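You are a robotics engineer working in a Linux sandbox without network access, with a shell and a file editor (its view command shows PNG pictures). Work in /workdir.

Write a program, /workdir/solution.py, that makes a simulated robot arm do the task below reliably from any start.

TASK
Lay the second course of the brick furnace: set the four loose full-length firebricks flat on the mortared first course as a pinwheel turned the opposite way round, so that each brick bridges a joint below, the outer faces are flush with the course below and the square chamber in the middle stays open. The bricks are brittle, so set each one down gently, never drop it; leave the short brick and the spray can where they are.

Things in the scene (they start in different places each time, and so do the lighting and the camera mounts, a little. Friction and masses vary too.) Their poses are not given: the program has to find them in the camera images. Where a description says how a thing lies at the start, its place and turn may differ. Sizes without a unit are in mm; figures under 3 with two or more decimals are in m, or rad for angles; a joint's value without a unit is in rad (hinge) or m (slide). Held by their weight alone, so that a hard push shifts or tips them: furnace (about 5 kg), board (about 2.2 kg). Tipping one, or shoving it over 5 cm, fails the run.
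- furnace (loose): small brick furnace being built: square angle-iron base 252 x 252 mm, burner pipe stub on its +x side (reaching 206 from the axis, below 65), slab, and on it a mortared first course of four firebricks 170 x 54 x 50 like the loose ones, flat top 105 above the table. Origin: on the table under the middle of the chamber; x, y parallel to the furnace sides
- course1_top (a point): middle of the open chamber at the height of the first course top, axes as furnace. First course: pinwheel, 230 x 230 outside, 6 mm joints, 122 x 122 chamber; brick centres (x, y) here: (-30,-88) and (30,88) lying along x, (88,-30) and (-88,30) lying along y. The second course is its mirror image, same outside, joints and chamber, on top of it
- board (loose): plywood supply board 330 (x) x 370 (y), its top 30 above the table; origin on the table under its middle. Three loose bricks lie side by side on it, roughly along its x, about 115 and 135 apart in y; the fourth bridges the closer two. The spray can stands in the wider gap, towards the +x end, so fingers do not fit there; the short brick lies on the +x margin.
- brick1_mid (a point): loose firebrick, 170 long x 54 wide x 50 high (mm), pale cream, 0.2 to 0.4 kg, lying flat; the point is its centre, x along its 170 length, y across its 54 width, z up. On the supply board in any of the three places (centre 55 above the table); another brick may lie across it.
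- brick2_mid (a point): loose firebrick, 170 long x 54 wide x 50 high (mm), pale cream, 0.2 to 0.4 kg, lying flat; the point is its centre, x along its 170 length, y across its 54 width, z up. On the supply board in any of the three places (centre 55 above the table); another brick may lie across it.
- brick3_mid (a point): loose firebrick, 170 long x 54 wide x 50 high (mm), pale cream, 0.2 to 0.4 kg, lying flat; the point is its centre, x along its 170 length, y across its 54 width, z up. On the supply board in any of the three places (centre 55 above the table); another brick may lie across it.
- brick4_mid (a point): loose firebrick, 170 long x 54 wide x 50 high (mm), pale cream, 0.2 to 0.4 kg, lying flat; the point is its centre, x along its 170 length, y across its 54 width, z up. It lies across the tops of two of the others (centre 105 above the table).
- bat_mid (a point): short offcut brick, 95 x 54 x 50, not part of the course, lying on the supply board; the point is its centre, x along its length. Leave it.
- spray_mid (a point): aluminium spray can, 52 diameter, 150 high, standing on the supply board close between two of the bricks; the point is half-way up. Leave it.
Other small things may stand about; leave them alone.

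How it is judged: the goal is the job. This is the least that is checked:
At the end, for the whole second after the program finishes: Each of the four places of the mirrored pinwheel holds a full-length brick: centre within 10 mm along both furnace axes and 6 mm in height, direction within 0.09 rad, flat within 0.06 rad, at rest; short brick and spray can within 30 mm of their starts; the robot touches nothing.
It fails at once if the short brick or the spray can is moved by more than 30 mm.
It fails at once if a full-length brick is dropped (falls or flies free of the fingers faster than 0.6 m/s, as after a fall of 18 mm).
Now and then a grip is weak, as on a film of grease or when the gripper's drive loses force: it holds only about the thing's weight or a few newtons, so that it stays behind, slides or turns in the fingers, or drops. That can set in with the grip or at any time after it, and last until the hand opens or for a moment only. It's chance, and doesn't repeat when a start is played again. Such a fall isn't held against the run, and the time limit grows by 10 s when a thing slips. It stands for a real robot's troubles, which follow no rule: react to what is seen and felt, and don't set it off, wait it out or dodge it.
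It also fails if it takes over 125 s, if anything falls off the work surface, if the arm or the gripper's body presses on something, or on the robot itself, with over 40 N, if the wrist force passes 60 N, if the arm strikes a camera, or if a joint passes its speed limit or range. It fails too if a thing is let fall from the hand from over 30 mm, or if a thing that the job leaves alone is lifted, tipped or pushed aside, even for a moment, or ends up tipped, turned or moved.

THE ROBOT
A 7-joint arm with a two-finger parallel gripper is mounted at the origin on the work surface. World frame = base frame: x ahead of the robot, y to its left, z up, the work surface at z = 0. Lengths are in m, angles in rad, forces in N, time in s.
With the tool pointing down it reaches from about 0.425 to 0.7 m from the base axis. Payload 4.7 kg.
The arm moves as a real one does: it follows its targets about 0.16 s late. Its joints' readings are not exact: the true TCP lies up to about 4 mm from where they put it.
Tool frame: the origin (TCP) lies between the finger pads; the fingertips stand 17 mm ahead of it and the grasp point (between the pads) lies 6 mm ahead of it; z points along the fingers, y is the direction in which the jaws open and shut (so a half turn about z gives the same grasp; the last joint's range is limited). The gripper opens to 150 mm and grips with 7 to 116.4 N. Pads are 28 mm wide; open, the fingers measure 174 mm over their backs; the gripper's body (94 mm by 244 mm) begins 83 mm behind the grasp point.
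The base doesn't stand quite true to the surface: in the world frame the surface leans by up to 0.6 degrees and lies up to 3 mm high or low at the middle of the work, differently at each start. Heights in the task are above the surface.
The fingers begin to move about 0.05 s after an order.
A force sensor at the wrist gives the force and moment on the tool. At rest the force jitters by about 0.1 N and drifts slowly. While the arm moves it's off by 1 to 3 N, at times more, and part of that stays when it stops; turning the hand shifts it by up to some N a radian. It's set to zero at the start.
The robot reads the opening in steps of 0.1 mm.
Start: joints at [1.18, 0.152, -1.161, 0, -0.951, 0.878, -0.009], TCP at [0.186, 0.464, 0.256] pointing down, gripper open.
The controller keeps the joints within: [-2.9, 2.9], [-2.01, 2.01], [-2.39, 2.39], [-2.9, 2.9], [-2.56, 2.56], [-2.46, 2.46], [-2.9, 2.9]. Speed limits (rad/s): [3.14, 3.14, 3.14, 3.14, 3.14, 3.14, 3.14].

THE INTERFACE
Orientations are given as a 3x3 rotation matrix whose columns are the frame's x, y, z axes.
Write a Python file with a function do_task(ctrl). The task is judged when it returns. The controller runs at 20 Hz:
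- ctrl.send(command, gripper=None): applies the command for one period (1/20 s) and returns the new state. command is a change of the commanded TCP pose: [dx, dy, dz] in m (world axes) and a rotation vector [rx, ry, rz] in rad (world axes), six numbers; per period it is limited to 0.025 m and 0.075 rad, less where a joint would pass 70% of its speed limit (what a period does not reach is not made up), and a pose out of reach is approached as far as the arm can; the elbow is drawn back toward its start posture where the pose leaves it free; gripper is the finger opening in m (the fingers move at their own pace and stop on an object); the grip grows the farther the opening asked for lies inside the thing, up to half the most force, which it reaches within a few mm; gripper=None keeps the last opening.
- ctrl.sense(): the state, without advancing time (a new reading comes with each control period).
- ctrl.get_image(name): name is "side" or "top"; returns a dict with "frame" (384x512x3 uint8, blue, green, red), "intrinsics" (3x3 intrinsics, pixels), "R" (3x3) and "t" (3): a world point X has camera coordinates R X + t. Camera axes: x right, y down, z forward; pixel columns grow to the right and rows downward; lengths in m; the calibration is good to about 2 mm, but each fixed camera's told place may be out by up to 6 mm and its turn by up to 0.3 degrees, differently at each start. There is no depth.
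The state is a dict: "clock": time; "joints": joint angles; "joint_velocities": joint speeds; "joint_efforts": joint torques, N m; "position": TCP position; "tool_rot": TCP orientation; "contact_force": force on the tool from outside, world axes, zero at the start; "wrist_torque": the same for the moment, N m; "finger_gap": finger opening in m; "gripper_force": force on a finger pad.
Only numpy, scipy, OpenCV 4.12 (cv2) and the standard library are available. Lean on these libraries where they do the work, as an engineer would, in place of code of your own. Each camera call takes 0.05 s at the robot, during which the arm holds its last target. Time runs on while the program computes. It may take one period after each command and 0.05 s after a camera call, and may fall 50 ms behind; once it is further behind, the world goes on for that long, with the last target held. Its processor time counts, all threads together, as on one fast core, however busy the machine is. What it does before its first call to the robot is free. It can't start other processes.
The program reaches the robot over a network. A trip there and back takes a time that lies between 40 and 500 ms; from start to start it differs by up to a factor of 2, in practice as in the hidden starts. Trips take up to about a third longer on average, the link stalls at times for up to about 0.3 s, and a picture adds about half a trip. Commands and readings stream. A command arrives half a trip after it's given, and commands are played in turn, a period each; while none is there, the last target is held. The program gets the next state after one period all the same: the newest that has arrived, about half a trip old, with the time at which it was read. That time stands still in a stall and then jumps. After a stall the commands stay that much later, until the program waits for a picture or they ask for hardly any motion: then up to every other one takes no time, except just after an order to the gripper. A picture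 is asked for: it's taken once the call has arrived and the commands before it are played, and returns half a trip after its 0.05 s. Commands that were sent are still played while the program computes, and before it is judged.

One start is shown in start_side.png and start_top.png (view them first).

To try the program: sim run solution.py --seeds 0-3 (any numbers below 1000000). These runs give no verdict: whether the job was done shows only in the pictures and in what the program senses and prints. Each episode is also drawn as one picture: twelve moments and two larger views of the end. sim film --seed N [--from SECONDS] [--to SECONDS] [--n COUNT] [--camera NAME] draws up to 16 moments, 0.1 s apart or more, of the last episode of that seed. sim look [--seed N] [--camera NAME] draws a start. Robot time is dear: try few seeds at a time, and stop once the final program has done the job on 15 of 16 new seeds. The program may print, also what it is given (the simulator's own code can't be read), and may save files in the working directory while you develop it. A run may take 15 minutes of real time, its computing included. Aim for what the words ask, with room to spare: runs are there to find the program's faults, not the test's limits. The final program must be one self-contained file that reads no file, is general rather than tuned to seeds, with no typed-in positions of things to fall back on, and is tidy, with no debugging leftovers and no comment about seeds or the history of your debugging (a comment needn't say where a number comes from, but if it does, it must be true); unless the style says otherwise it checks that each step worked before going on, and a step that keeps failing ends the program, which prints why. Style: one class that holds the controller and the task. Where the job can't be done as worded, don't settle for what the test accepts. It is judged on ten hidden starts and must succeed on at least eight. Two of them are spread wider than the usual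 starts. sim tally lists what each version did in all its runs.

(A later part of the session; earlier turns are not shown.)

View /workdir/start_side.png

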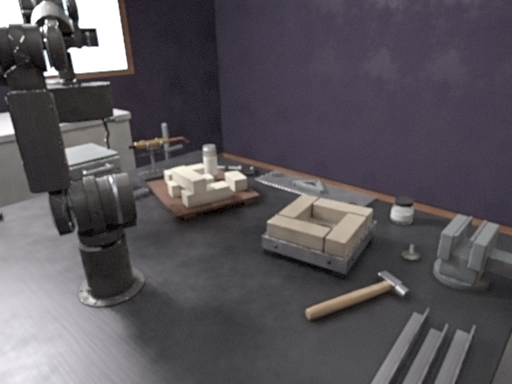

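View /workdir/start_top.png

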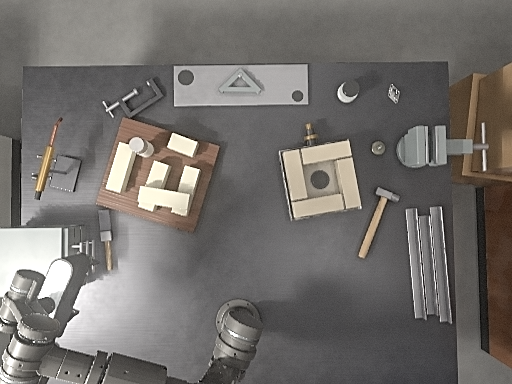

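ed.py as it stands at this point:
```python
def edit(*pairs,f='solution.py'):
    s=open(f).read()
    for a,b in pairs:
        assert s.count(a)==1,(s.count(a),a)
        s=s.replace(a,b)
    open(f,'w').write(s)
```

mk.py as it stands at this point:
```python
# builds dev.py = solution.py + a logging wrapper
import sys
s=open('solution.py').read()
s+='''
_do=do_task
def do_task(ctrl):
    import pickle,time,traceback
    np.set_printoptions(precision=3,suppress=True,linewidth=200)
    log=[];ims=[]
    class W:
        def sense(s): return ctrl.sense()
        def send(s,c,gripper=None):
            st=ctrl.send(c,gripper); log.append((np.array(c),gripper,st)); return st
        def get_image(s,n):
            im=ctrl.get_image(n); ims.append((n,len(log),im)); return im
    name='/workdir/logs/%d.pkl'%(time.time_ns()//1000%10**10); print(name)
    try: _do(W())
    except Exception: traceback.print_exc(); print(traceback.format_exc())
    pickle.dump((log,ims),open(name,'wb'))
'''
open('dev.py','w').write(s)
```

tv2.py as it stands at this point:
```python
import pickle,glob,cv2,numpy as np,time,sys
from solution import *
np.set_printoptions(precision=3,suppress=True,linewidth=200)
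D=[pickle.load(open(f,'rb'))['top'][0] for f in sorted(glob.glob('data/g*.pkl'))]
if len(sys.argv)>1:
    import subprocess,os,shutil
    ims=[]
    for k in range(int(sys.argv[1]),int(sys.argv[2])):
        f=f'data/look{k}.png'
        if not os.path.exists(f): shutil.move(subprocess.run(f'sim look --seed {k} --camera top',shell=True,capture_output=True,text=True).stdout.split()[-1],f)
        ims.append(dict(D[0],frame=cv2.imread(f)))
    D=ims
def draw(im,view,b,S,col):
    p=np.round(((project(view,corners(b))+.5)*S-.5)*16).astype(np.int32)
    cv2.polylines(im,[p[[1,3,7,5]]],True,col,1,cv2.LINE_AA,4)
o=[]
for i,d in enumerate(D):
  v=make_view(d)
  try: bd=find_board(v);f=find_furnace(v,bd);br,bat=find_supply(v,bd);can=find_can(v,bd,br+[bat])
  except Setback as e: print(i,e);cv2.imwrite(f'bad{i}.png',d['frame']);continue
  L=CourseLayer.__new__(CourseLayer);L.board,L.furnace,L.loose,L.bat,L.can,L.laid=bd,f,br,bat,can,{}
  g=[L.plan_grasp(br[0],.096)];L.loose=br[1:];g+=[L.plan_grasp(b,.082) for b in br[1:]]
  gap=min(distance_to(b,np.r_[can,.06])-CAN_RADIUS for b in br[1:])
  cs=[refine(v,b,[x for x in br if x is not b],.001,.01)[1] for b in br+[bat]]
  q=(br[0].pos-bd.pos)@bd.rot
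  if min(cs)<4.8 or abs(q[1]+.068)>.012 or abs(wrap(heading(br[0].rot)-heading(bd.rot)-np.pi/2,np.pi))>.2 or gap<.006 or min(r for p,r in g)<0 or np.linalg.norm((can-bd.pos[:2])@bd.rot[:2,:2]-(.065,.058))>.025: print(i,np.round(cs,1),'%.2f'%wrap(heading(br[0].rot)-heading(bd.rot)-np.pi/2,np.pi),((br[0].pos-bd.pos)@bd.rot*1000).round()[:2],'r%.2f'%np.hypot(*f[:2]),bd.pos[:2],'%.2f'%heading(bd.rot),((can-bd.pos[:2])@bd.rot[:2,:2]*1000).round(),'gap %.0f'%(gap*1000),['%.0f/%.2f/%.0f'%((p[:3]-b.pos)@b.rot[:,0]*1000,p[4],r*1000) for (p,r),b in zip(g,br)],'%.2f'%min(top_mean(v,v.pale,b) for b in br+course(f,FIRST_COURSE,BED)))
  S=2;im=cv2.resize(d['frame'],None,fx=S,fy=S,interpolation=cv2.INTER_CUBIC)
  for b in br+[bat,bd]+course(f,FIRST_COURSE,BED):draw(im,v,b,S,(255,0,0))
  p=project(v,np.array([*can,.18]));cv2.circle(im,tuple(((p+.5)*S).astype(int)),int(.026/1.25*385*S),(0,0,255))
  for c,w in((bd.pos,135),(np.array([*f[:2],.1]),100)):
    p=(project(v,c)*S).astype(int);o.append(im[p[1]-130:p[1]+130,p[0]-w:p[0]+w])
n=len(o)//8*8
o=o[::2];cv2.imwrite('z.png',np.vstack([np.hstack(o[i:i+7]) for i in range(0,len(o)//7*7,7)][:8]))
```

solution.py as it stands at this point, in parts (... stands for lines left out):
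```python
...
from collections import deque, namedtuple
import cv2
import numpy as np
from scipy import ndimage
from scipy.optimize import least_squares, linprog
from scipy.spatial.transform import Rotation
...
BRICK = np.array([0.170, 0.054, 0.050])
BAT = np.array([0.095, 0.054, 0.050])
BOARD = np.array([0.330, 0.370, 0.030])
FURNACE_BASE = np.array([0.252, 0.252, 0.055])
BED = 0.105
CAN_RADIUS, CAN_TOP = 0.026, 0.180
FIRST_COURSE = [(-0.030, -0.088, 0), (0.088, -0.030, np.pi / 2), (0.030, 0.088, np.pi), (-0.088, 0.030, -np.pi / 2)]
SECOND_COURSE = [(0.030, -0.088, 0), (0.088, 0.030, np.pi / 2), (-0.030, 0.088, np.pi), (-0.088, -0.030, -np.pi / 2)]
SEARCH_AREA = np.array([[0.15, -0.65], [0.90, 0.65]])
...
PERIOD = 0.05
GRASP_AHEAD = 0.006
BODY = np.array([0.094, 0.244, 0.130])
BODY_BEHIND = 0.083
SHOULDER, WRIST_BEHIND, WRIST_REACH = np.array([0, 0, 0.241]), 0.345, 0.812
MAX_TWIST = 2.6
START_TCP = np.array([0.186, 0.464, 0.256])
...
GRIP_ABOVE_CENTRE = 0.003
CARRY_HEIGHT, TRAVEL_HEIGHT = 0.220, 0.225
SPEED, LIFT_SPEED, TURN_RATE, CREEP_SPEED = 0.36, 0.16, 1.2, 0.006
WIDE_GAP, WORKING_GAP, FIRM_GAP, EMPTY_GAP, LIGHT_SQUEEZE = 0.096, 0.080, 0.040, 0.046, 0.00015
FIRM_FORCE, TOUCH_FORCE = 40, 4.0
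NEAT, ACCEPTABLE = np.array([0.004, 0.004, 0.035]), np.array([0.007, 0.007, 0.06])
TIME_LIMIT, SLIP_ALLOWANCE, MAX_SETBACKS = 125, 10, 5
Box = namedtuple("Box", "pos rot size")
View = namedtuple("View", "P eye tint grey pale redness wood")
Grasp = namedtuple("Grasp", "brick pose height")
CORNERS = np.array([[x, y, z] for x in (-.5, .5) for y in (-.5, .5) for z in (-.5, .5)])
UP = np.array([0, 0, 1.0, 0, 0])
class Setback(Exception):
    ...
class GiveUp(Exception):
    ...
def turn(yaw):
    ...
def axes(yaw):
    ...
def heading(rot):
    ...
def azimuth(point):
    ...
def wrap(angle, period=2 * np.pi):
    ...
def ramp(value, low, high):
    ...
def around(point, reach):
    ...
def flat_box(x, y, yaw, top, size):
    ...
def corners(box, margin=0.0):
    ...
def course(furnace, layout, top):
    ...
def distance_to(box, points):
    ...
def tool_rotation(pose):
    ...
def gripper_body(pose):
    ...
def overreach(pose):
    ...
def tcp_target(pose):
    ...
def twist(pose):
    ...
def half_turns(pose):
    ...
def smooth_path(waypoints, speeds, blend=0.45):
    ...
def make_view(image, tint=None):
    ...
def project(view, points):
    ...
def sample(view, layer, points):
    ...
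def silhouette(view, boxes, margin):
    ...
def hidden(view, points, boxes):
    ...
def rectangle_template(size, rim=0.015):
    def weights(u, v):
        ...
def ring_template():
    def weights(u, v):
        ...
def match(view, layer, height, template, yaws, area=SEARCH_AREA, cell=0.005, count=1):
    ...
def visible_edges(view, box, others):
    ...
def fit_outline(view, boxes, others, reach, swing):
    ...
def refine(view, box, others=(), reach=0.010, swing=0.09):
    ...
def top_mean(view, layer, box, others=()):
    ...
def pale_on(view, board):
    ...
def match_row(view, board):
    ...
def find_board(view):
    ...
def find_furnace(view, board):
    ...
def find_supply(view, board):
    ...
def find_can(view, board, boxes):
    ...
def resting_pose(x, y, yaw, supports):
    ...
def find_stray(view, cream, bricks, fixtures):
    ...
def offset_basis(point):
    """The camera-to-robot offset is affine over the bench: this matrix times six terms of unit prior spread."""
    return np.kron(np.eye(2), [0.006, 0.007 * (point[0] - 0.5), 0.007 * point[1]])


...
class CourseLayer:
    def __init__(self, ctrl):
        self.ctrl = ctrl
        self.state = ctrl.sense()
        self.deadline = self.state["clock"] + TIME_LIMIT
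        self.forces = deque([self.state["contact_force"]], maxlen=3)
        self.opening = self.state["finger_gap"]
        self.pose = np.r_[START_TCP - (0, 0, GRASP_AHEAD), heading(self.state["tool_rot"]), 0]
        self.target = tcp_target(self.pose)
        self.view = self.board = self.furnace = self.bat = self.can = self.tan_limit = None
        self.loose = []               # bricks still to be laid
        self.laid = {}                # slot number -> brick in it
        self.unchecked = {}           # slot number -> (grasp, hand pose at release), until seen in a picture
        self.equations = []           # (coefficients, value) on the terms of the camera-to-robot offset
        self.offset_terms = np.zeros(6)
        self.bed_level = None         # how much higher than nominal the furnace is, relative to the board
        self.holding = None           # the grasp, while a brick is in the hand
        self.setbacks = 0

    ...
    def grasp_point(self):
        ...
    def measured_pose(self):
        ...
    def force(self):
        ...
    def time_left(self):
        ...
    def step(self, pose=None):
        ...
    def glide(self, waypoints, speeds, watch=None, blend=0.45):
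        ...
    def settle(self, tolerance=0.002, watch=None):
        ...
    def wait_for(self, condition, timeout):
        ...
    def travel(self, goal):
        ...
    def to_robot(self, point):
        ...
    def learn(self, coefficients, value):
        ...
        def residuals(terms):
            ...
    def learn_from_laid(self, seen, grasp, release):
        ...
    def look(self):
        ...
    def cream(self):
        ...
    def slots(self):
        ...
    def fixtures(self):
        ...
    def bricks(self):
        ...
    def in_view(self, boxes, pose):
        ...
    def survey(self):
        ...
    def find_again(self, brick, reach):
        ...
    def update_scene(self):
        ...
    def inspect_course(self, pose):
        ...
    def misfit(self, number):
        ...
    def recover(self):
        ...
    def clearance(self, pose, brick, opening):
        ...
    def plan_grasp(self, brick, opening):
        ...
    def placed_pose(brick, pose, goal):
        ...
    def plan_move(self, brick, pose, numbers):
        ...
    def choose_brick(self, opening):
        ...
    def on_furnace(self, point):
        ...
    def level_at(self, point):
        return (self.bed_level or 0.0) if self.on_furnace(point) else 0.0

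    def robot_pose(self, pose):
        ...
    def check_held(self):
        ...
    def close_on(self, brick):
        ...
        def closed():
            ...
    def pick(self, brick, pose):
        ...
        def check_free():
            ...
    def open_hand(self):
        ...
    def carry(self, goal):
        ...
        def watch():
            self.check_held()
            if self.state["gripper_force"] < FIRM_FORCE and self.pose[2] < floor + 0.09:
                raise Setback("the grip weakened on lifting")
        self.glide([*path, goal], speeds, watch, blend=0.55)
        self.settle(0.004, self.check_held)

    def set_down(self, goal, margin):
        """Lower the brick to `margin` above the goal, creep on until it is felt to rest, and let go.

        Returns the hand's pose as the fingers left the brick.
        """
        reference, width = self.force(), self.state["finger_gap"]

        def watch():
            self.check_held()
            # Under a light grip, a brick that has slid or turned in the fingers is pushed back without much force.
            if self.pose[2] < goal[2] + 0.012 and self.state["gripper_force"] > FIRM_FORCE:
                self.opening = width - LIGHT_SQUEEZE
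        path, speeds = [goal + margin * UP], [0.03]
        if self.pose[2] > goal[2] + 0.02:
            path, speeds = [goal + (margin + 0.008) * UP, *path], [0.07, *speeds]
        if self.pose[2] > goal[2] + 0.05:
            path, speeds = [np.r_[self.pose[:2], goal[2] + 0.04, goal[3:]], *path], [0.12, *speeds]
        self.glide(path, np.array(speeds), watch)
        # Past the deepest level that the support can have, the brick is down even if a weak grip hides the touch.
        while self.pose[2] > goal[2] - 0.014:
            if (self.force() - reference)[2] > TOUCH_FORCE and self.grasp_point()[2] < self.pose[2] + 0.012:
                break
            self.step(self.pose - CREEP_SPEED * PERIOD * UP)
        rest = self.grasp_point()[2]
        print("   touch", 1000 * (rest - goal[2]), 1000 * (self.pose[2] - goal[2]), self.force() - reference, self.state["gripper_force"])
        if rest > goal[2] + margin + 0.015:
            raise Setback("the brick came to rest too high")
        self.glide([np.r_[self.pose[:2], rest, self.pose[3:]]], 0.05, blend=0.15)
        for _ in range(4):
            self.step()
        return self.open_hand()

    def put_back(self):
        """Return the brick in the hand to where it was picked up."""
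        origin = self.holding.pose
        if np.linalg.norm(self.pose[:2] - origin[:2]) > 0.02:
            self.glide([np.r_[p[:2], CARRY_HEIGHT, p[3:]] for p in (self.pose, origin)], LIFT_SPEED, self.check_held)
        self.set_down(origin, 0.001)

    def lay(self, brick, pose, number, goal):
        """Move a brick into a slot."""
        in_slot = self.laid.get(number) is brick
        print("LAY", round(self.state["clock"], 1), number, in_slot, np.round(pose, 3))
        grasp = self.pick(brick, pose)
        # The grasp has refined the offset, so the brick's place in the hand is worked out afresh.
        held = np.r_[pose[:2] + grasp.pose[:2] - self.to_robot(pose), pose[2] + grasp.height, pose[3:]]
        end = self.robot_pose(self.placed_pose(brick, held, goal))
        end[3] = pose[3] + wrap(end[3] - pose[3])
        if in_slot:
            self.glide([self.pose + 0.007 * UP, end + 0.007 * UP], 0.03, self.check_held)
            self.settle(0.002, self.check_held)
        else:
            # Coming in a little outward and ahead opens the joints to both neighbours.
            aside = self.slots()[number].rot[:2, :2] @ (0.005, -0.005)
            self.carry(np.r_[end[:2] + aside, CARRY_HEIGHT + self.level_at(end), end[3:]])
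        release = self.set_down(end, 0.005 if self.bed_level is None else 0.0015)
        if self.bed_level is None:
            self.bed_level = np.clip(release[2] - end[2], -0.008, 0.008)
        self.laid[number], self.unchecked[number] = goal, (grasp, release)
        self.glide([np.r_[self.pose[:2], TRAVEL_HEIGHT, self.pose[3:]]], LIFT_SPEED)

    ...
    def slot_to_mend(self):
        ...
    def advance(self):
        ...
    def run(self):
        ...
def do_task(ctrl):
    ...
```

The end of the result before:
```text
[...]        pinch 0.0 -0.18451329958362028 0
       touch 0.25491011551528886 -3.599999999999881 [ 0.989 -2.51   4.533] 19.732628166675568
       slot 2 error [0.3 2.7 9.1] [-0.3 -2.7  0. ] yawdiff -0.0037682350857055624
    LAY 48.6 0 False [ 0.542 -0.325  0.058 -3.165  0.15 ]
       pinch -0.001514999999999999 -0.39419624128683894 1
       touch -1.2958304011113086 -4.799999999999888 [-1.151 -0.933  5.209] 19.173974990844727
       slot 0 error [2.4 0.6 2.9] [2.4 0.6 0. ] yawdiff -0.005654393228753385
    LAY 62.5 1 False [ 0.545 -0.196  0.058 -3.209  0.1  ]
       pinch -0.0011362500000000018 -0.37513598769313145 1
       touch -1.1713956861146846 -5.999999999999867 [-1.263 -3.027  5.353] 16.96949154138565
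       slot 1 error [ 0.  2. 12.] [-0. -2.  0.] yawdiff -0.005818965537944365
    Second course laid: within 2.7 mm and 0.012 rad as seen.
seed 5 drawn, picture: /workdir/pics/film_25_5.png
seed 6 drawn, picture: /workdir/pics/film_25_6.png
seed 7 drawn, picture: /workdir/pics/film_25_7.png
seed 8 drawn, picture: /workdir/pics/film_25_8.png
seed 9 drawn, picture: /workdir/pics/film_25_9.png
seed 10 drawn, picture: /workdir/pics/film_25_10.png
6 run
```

```bash
cd /workdir; python3 - <<'E'
from ed import edit
edit(
('''    def set_down(self, goal, margin):
        """Lower the brick to `margin` above the goal, creep on until it is felt to rest, and let go.

        Returns''','''    def set_down(self, goal, margin, depth):
        """Lower the brick to `margin` above the goal, creep on until it is felt to rest, and let go.

        At `depth` below the goal the brick must be down, even if a weak grip has hidden the touch.
        Returns'''),
("""        # Past the deepest level that the support can have, the brick is down even if a weak grip hides the touch.
        while self.pose[2] > goal[2] - 0.014:
            if (self.force() - reference)[2] > TOUCH_FORCE and self.grasp_point()[2] < self.pose[2] + 0.012:
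                break
            self.step(self.pose - CREEP_SPEED * PERIOD * UP)
""","""
        def touching():
            return (self.force() - reference)[2] > TOUCH_FORCE and self.grasp_point()[2] < self.pose[2] + 0.012
        while not touching() and self.pose[2] > goal[2] - depth:
            self.step(self.pose - CREEP_SPEED * PERIOD * UP)
        self.wait_for(lambda: touching() or self.grasp_point()[2] < self.pose[2] + 0.001, 1.2)
"""),
("self.set_down(origin, 0.001)","self.set_down(origin, 0, 0.001)"),
("""        release = self.set_down(end, 0.005 if self.bed_level is None else 0.0015)
        if self.bed_level is None:
            self.bed_level = np.clip(release[2] - end[2], -0.008, 0.008)
""","""        release = self.set_down(end, *((0.0015, 0.010) if self.bed_levels else (0.005, 0.014)))
        if not in_slot:
            self.bed_levels.append(np.clip(release[2] - end[2] + self.level_at(end), -0.008, 0.008))
"""),
("(self.bed_level or 0.0) if self.on_furnace(point) else 0.0","np.median(self.bed_levels) if self.bed_levels and self.on_furnace(point) else 0.0"),
("        self.bed_level = None         # how much higher than nominal the furnace is, relative to the board","        self.bed_levels = []          # how much higher than nominal the furnace was felt to be"),
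("0.007 * (point[0] - 0.5), 0.007 * point[1]","0.008 * (point[0] - 0.5), 0.008 * point[1]"),
)
s=open('mk.py').read()
s=s.replace("open('dev.py'","""if len(sys.argv)>1:
    s=s.replace("            st=ctrl.send(c,gripper);","            gripper=inj(gripper)\\n            st=ctrl.send(c,gripper);")
    s+='''
PLAN=%s
I=dict(n=0,t=None,k=0)
_carry=CourseLayer.carry
def carry(self,goal):
    I['n']+=1; I['t']=None
    if I['n'] in PLAN: I.update(t=PLAN[I['n']][0],k=PLAN[I['n']][1],me=self,a=self.pose.copy(),b=goal.copy())
    _carry(self,goal)
CourseLayer.carry=carry
def inj(g):
    if I['t'] is not None and I['k']>0:
        d=I['b'][:2]-I['a'][:2]
        if (I['me'].pose[:2]-I['a'][:2])@d/(d@d)>I['t'] or I.get('on')==I['n']:
            I['on']=I['n']; I['k']-=1; print('   inject',I['me'].state['clock']) if I['k']==0 else 0; return 0.062
    return g
''' % sys.argv[1]
open('dev.py'""")
open('mk.py','w').write(s)
E
python3 mk.py "{1:(0.5,4),3:(0.2,4)}"; sim run dev.py --seeds 11-12 | grep -v -e learn -e ' grip 0.05[34].* 5[5-8]' -e pinch;python3 mk.py "{3:(0.85,4)}"; sim run dev.py --seeds 13-14 | grep -v -e learn -e ' grip 0.05[34].* 5[5-8]' -e pinch
```

```text
seed 11: ran (88.2 s, 1.45 s of it while the program computed)
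  peaks (forces smoothed over 0.04 s; joint_speed as a share of its limit): {'wrist_N': 14.29, 'joint_speed': 0.35}
  printed:
    /workdir/logs/6279239594.pkl
    LAY 0.2 3 False [ 0.485 -0.367  0.108 -1.72   0.   ]
       inject 8.8333
    Setback at 9.3 s: the brick slipped out of the fingers.
       stray Box(pos=array([ 0.293, -0.035,  0.025]), rot=array([[ 0.994, -0.106,  0.   ],
           [ 0.106,  0.994,  0.   ],
           [ 0.   ,  0.   ,  1.   ]]), size=array([0.17 , 0.054, 0.05 ]))
    LAY 11.4 2 False [ 0.475 -0.427  0.058 -3.257  0.   ]
       touch -2.4289981548432094 -5.199999999999816 [ 0.289 -1.345  6.425] 15.441730320453644
       slot 2 error [0.2 1.2 1.9] [0.2 1.2 0. ] yawdiff -0.006118425627792412
    LAY 29.8 0 False [ 0.48  -0.313  0.058 -3.289  0.   ]
       inject 35.0667
    Setback at 35.5 s: the brick slipped out of the fingers.
       stray Box(pos=array([ 0.443, -0.304,  0.055]), rot=array([[-0.979, -0.202,  0.   ],
           [ 0.202, -0.979,  0.   ],
           [ 0.   ,  0.   ,  1.   ]]), size=array([0.17 , 0.054, 0.05 ]))
    LAY 37.9 0 False [ 0.443 -0.304  0.058 -3.345 -0.   ]
       grip 0.049793000000000004 58.1940758228302
    Setback at 43.1 s: the grip weakened on lifting.
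       touch -0.2520397604653668 -1.1999999999999997 [-0.185 -0.523  2.246] 26.453529596328735
       stray Box(pos=array([ 0.444, -0.302,  0.055]), rot=array([[-0.978, -0.206,  0.   ],
           [ 0.206, -0.978,  0.   ],
           [ 0.   ,  0.   ,  1.   ]]), size=array([0.17 , 0.054, 0.05 ]))
    LAY 48.1 0 False [ 0.444 -0.302  0.058 -3.349 -0.   ]
       grip 0.049793000000000004 58.222618103027344
       touch 1.2611286186172133 -1.4999999999999458 [0.477 0.086 4.244] 13.340243697166443
       slot 0 error [ 2.7  0.8 14.9] [ 2.7 -0.8  0. ] yawdiff -0.018035385796677517
    LAY 61.7 3 False [ 0.513 -0.175  0.058 -3.302  0.   ]
       touch 0.10545325088059943 -2.399999999999902 [-0.828 -0.989  5.163] 16.843429505825043
       slot 3 error [0.3 1.1 7.2] [-0.3  1.1  0. ] yawdiff -0.010104095743800556
    LAY 74.5 1 False [ 0.288 -0.036  0.028 -3.036  0.3  ]
       touch 3.1992005677649873 0.30000000000002247 [-0.844 -0.632  6.395] 16.289047300815582
       slot 1 error [0.9 1.7 8.6] [ 0.9 -1.7  0. ] yawdiff -0.013861296020733604
    Second course laid: within 2.0 mm and 0.009 rad as seen.
seed 12: ran (86.69 s, 1.21 s of it while the program computed)
  peaks (forces smoothed over 0.04 s; joint_speed as a share of its limit): {'wrist_N': 13.66, 'joint_speed': 0.58}
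  printed:
    /workdir/logs/6279239040.pkl
    LAY 0.3 3 False [ 0.532  0.233  0.108 -1.504  0.   ]
       inject 7.6
    Setback at 8.2 s: the brick slipped out of the fingers.
       stray Box(pos=array([ 0.609, -0.084,  0.025]), rot=array([[ 0.005, -1.   ,  0.   ],
           [ 1.   ,  0.005,  0.   ],
           [ 0.   ,  0.   ,  1.   ]]), size=array([0.17 , 0.054, 0.05 ]))
    LAY 11.5 0 False [ 0.509  0.169  0.058 -3.207  0.   ]
       touch 3.0782505850605046 -1.5999999999998515 [0.378 1.868 5.108] 15.933527648448944
       AGAIN [-0.2  0.   0. ] 7.9984508540261094 0.8118454 0.010290863 0.04297357
       AGAIN [-0.2  0.   0. ] 6.483413675032884 0.83855647 0.004118151 0.04297357
       slot 0 error [ 2.8  1.8 13.9] [-2.8 -1.8  0. ] yawdiff -0.018470643709892265
       AGAIN [0. 0. 0.] 7.969753899775774 0.78598535 0.0065446245 0.04297357
    LAY 29.6 2 False [ 0.492  0.288  0.058 -3.251  0.   ]
       inject 35.2833
    Setback at 35.9 s: the brick slipped out of the fingers.
       AGAIN [0.2 0.  0. ] 8.021284161610236 0.8497036 0.0122609055 0.04297357
       stray Box(pos=array([0.53 , 0.215, 0.055]), rot=array([[ 0.974, -0.227,  0.   ],
           [ 0.227,  0.974,  0.   ],
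           [ 0.   ,  0.   ,  1.   ]]), size=array([0.17 , 0.054, 0.05 ]))
    LAY 38.7 2 False [ 0.53   0.215  0.058 -2.913  0.   ]
       touch -1.0193965196098331 -4.499999999999893 [-1.024  1.178  4.712] 16.52672052383423
       AGAIN [-0.2  0.   0. ] 6.375347826483677 0.6686169 7.701727e-05 0.04297357
       slot 2 error [1.  2.1 4.8] [ 1.  -2.1  0. ] yawdiff -0.00921549453177839
       AGAIN [-0.2  0.   0. ] 7.941004334492316 0.74727434 0.0022947253 0.04297357
    LAY 56.4 3 False [ 0.561  0.43   0.058 -3.339  0.25 ]
       touch 1.167389063858798 -2.39999999999993 [-1.574  1.292  5.186] 15.555680841207504
       AGAIN [0. 0. 0.] 7.945927241050035 0.7612057 0.003906057 0.04297357
       slot 3 error [ 1.4  1.  11.3] [-1.4 -1.   0. ] yawdiff -0.01608657816099157
    LAY 71.1 1 False [ 0.609 -0.084  0.028 -1.574  0.   ]
       grip 0.049793000000000004 58.1672340631485
       touch -1.8854936489942353 -6.899999999999823 [-2.478 -3.651  6.106] 14.095359742641449
       slot 1 error [ 2.1  1.4 12. ] [ 2.1 -1.4  0. ] yawdiff -0.016489578486482692
    Second course laid: within 2.1 mm and 0.015 rad as seen.
seed 11 drawn, picture: /workdir/pics/film_27_11.png
seed 12 drawn, picture: /workdir/pics/film_27_12.png
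2 run
seed 13: ran (67.63 s, 0.92 s of it while the program computed)
  peaks (forces smoothed over 0.04 s; joint_speed as a share of its limit): {'wrist_N': 16.73, 'joint_speed': 0.51}
  printed:
    /workdir/logs/6357126080.pkl
    LAY 0.3 1 False [ 0.461 -0.232  0.108 -1.877  0.   ]
       touch 0.4713959033557924 -5.199999999999816 [0.257 0.23  4.837] 15.835488438606262
       slot 1 error [ 1.3  3.  16.1] [ 1.3 -3.   0. ] yawdiff -0.009840391231481505
    LAY 18.4 2 False [ 0.46  -0.3    0.058 -3.491  0.   ]
    Setback at 22.3 s: the grip weakened on lifting.
       touch -1.2650414612005099 -1.2000000000000066 [-0.175  0.433 -0.709] 5.715421289205551
       stray Box(pos=array([ 0.46 , -0.299,  0.055]), rot=array([[-0.931, -0.366,  0.   ],
           [ 0.366, -0.931,  0.   ],
           [ 0.   ,  0.   ,  1.   ]]), size=array([0.17 , 0.054, 0.05 ]))
    LAY 27.2 2 False [ 0.46  -0.299  0.058 -3.516 -0.   ]
       inject 35.2833
    Setback at 35.8 s: the brick slipped out of the fingers.
       stray Box(pos=array([0.558, 0.222, 0.157]), rot=array([[-0.732, -0.64 , -0.234],
           [ 0.609, -0.769,  0.195],
           [-0.305,  0.   ,  0.953]]), size=array([0.17 , 0.054, 0.05 ]))
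    LAY 38.3 2 False [ 0.557  0.222  0.16  -0.694 -0.309]
       grip 0.043834 0.0
    Setback at 43.5 s: the fingers closed to 44 mm, which is not a brick's width.
       AGAIN [-8.3  7.5  0. ] 3.949686486127804 0.98897344 0.027694773 0.041978613
    LAY 46.3 2 False [ 0.549  0.23   0.16  -0.722 -0.309]
       grip 0.044945 4.2551878838986745
    Setback at 51.0 s: the fingers closed to 45 mm, which is not a brick's width.
       AGAIN [2.5 4.2 0. ] 3.9078619962958796 0.995203 0.02808305 0.041978613
    LAY 53.8 2 False [ 0.552  0.234  0.16  -0.775 -0.309]
       grip 0.044945 0.5028020834356539
    Setback at 58.5 s: the fingers closed to 45 mm, which is not a brick's width.
       AGAIN [1. 1. 0.] 3.831543851497601 0.99777853 0.02796562 0.041978613
    LAY 61.2 2 False [ 0.553  0.235  0.16  -0.794 -0.309]
       grip 0.043834 1.0921721421073016
    Setback at 66.0 s: the fingers closed to 44 mm, which is not a brick's width.
    Stopped: too many setbacks, the last being that the fingers closed to 44 mm, which is not a brick's width.
seed 14: stopped at 67.24 s: the force at the wrist passed 60 N (67.24 s, 1.51 s of it while the program computed)
  peaks (forces smoothed over 0.04 s; joint_speed as a share of its limit): {'wrist_N': 60.17, 'joint_speed': 0.53}
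  printed:
    /workdir/logs/6357071254.pkl
    LAY 0.3 1 False [ 0.541  0.172  0.108 -1.578  0.   ]
       touch 1.5380467318079627 -1.5999999999998793 [-1.24   0.114  4.381] 17.103001177310944
       slot 1 error [2.4 0.8 1.9] [2.4 0.8 0. ] yawdiff -0.001198511720901685
    LAY 16.1 0 False [ 0.547  0.118  0.058 -3.009  0.   ]
    Setback at 20.0 s: the grip weakened on lifting.
       touch -0.21601445638858713 -1.1999999999999997 [-0.173 -0.015  3.564] 35.0977349281311
       stray Box(pos=array([0.547, 0.122, 0.055]), rot=array([[ 0.991, -0.132,  0.   ],
           [ 0.132,  0.991,  0.   ],
           [ 0.   ,  0.   ,  1.   ]]), size=array([0.17 , 0.054, 0.05 ]))
    LAY 25.5 0 False [ 0.547  0.122  0.058 -3.009  0.   ]
       inject 33.7917
    Setback at 34.3 s: the brick slipped out of the fingers.
       stray Box(pos=array([ 0.474, -0.3  ,  0.13 ]), rot=array([[-0.707, -0.707,  0.   ],
           [ 0.707, -0.707,  0.   ],
           [ 0.   ,  0.   ,  1.   ]]), size=array([0.17 , 0.054, 0.05 ]))
    LAY 36.8 1 True [ 0.531 -0.236  0.133 -4.328 -0.   ]
       touch -0.05336219561835609 -4.799999999999888 [-0.246 -0.754  6.236] 15.753085613250732
       slot 1 error [3.1 0.5 2.9] [ 3.1 -0.5  0. ] yawdiff -0.005696180055574374
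    LAY 48.7 3 False [ 0.438 -0.264  0.133 -3.927 -0.   ]
       grip 0.044945 0.9820610540919006
    Setback at 53.1 s: the fingers closed to 45 mm, which is not a brick's width.
    LAY 55.7 0 False [ 0.538  0.23   0.058 -3.041  0.   ]
seed 13 drawn, picture: /workdir/pics/film_29_13.png
seed 14 drawn, picture: /workdir/pics/film_29_14.png
2 run
```

View /workdir/pics/film_29_13.png

View /workdir/pics/film_29_14.png

```bash
cd /workdir; python3 - <<'E'
import pickle,numpy as np,cv2
o=[]
for n,t,x in(('6357126080',38.3,120),('6357126080',46.3,120),('6279239594',37.9,260),('6279239040',11.5,210)):
    log,ims=pickle.load(open(f'logs/{n}.pkl','rb'))
    im=min(ims[1:],key=lambda x:abs(log[x[1]-1][2]['clock']-t))[2]['frame']
    o.append(cv2.resize(im[110:250,x:x+120],None,fx=4,fy=4,interpolation=cv2.INTER_CUBIC))
cv2.imwrite('z.png',np.hstack(o))
E
ls logs
```

View /workdir/z.png

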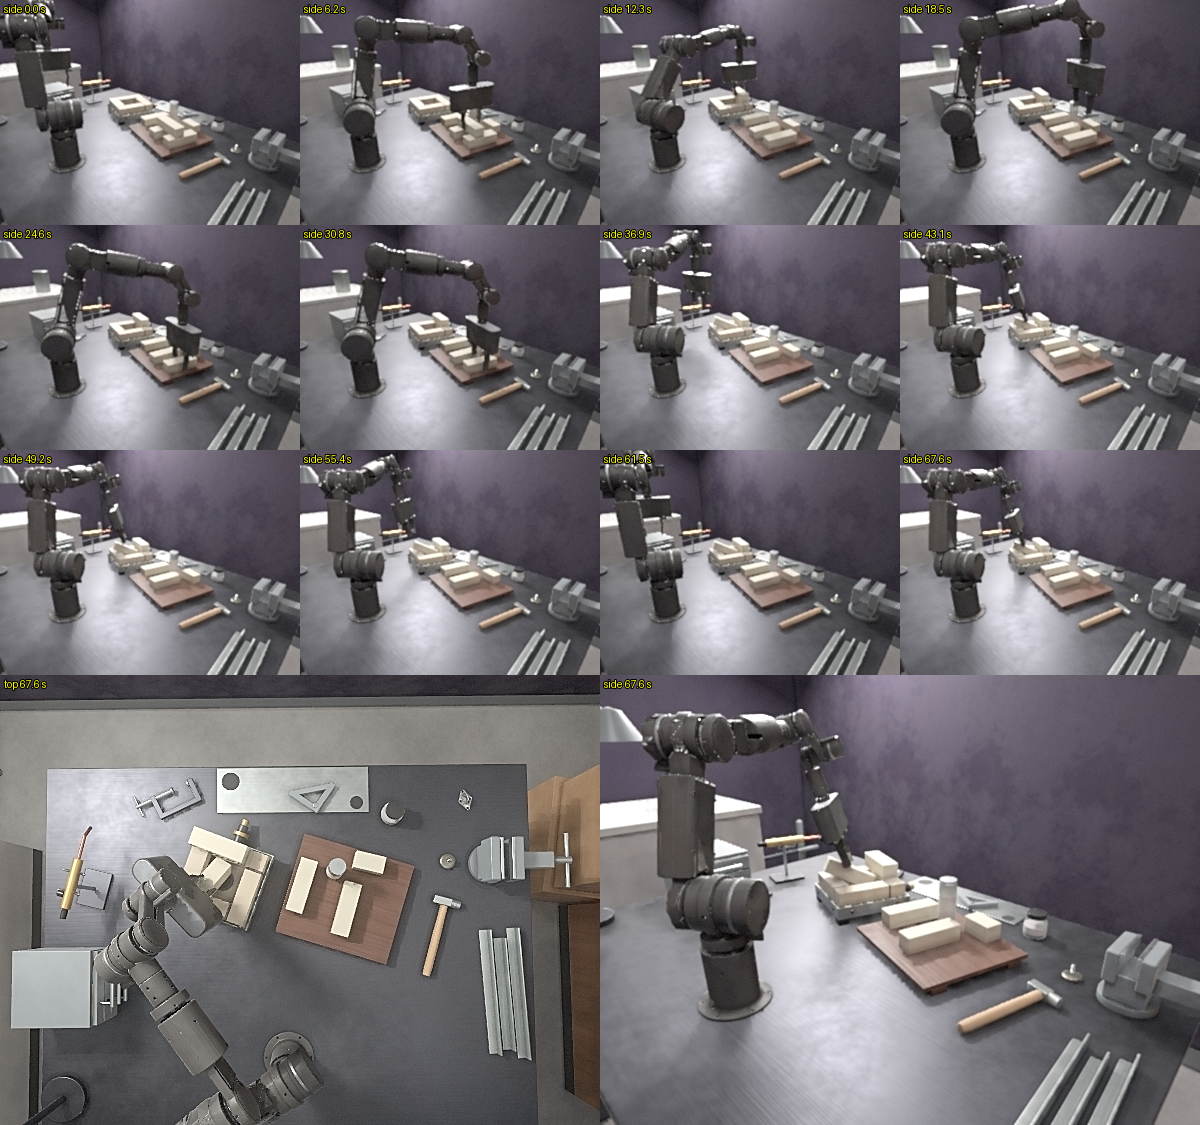

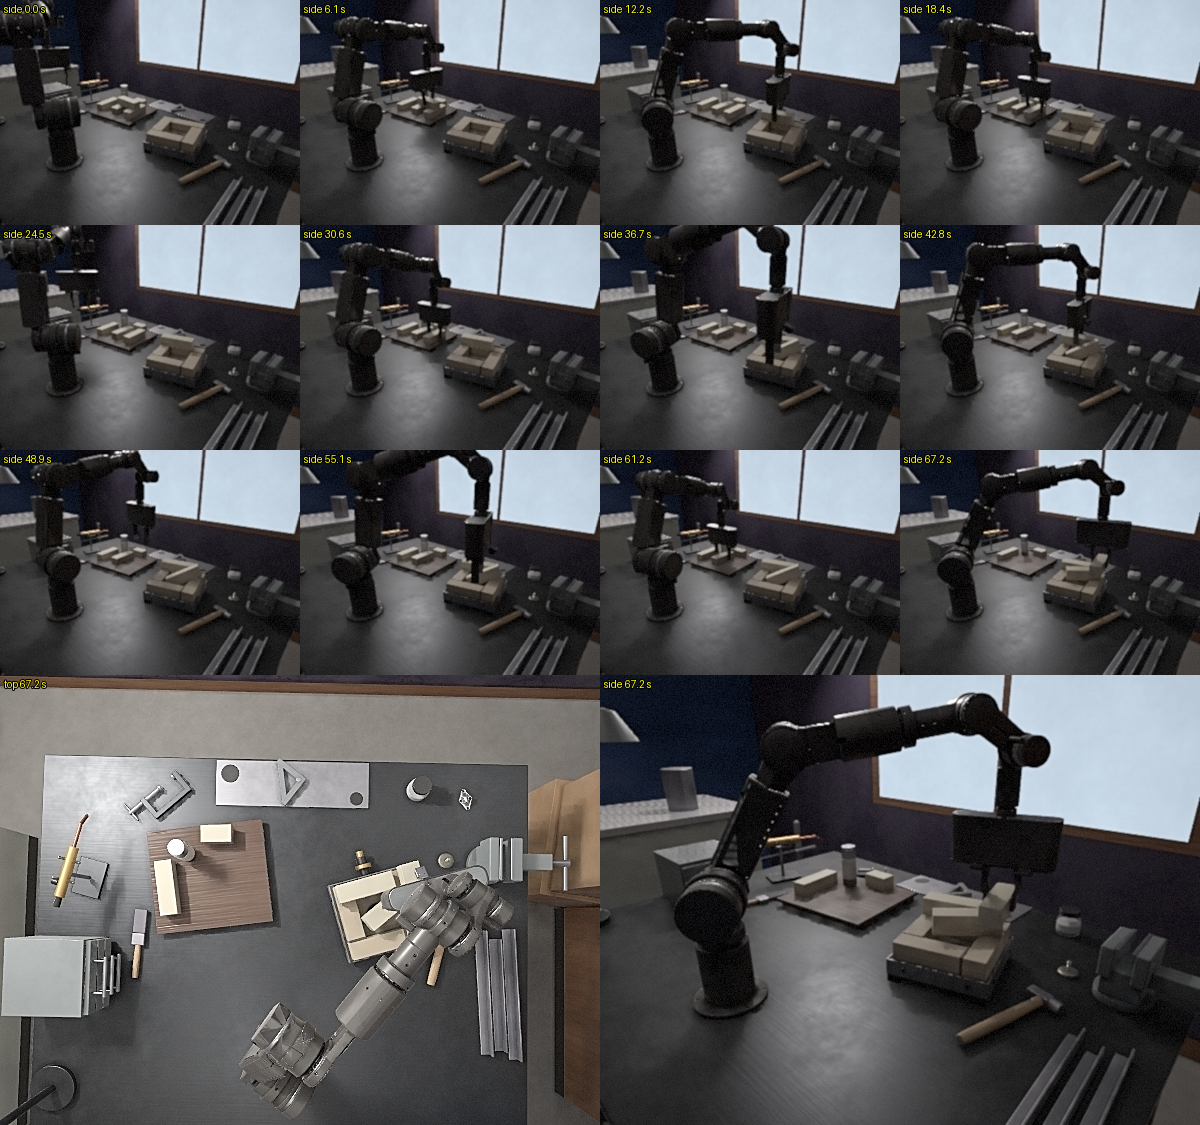

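```text
4193641721.pkl
4193655808.pkl
4977345339.pkl
4977352460.pkl
4977360591.pkl
4977407537.pkl
6089036477.pkl
6089036528.pkl
6089037243.pkl
6089061243.pkl
6141089434.pkl
6147520836.pkl
6279239040.pkl
6279239594.pkl
6357126080.pkl
```

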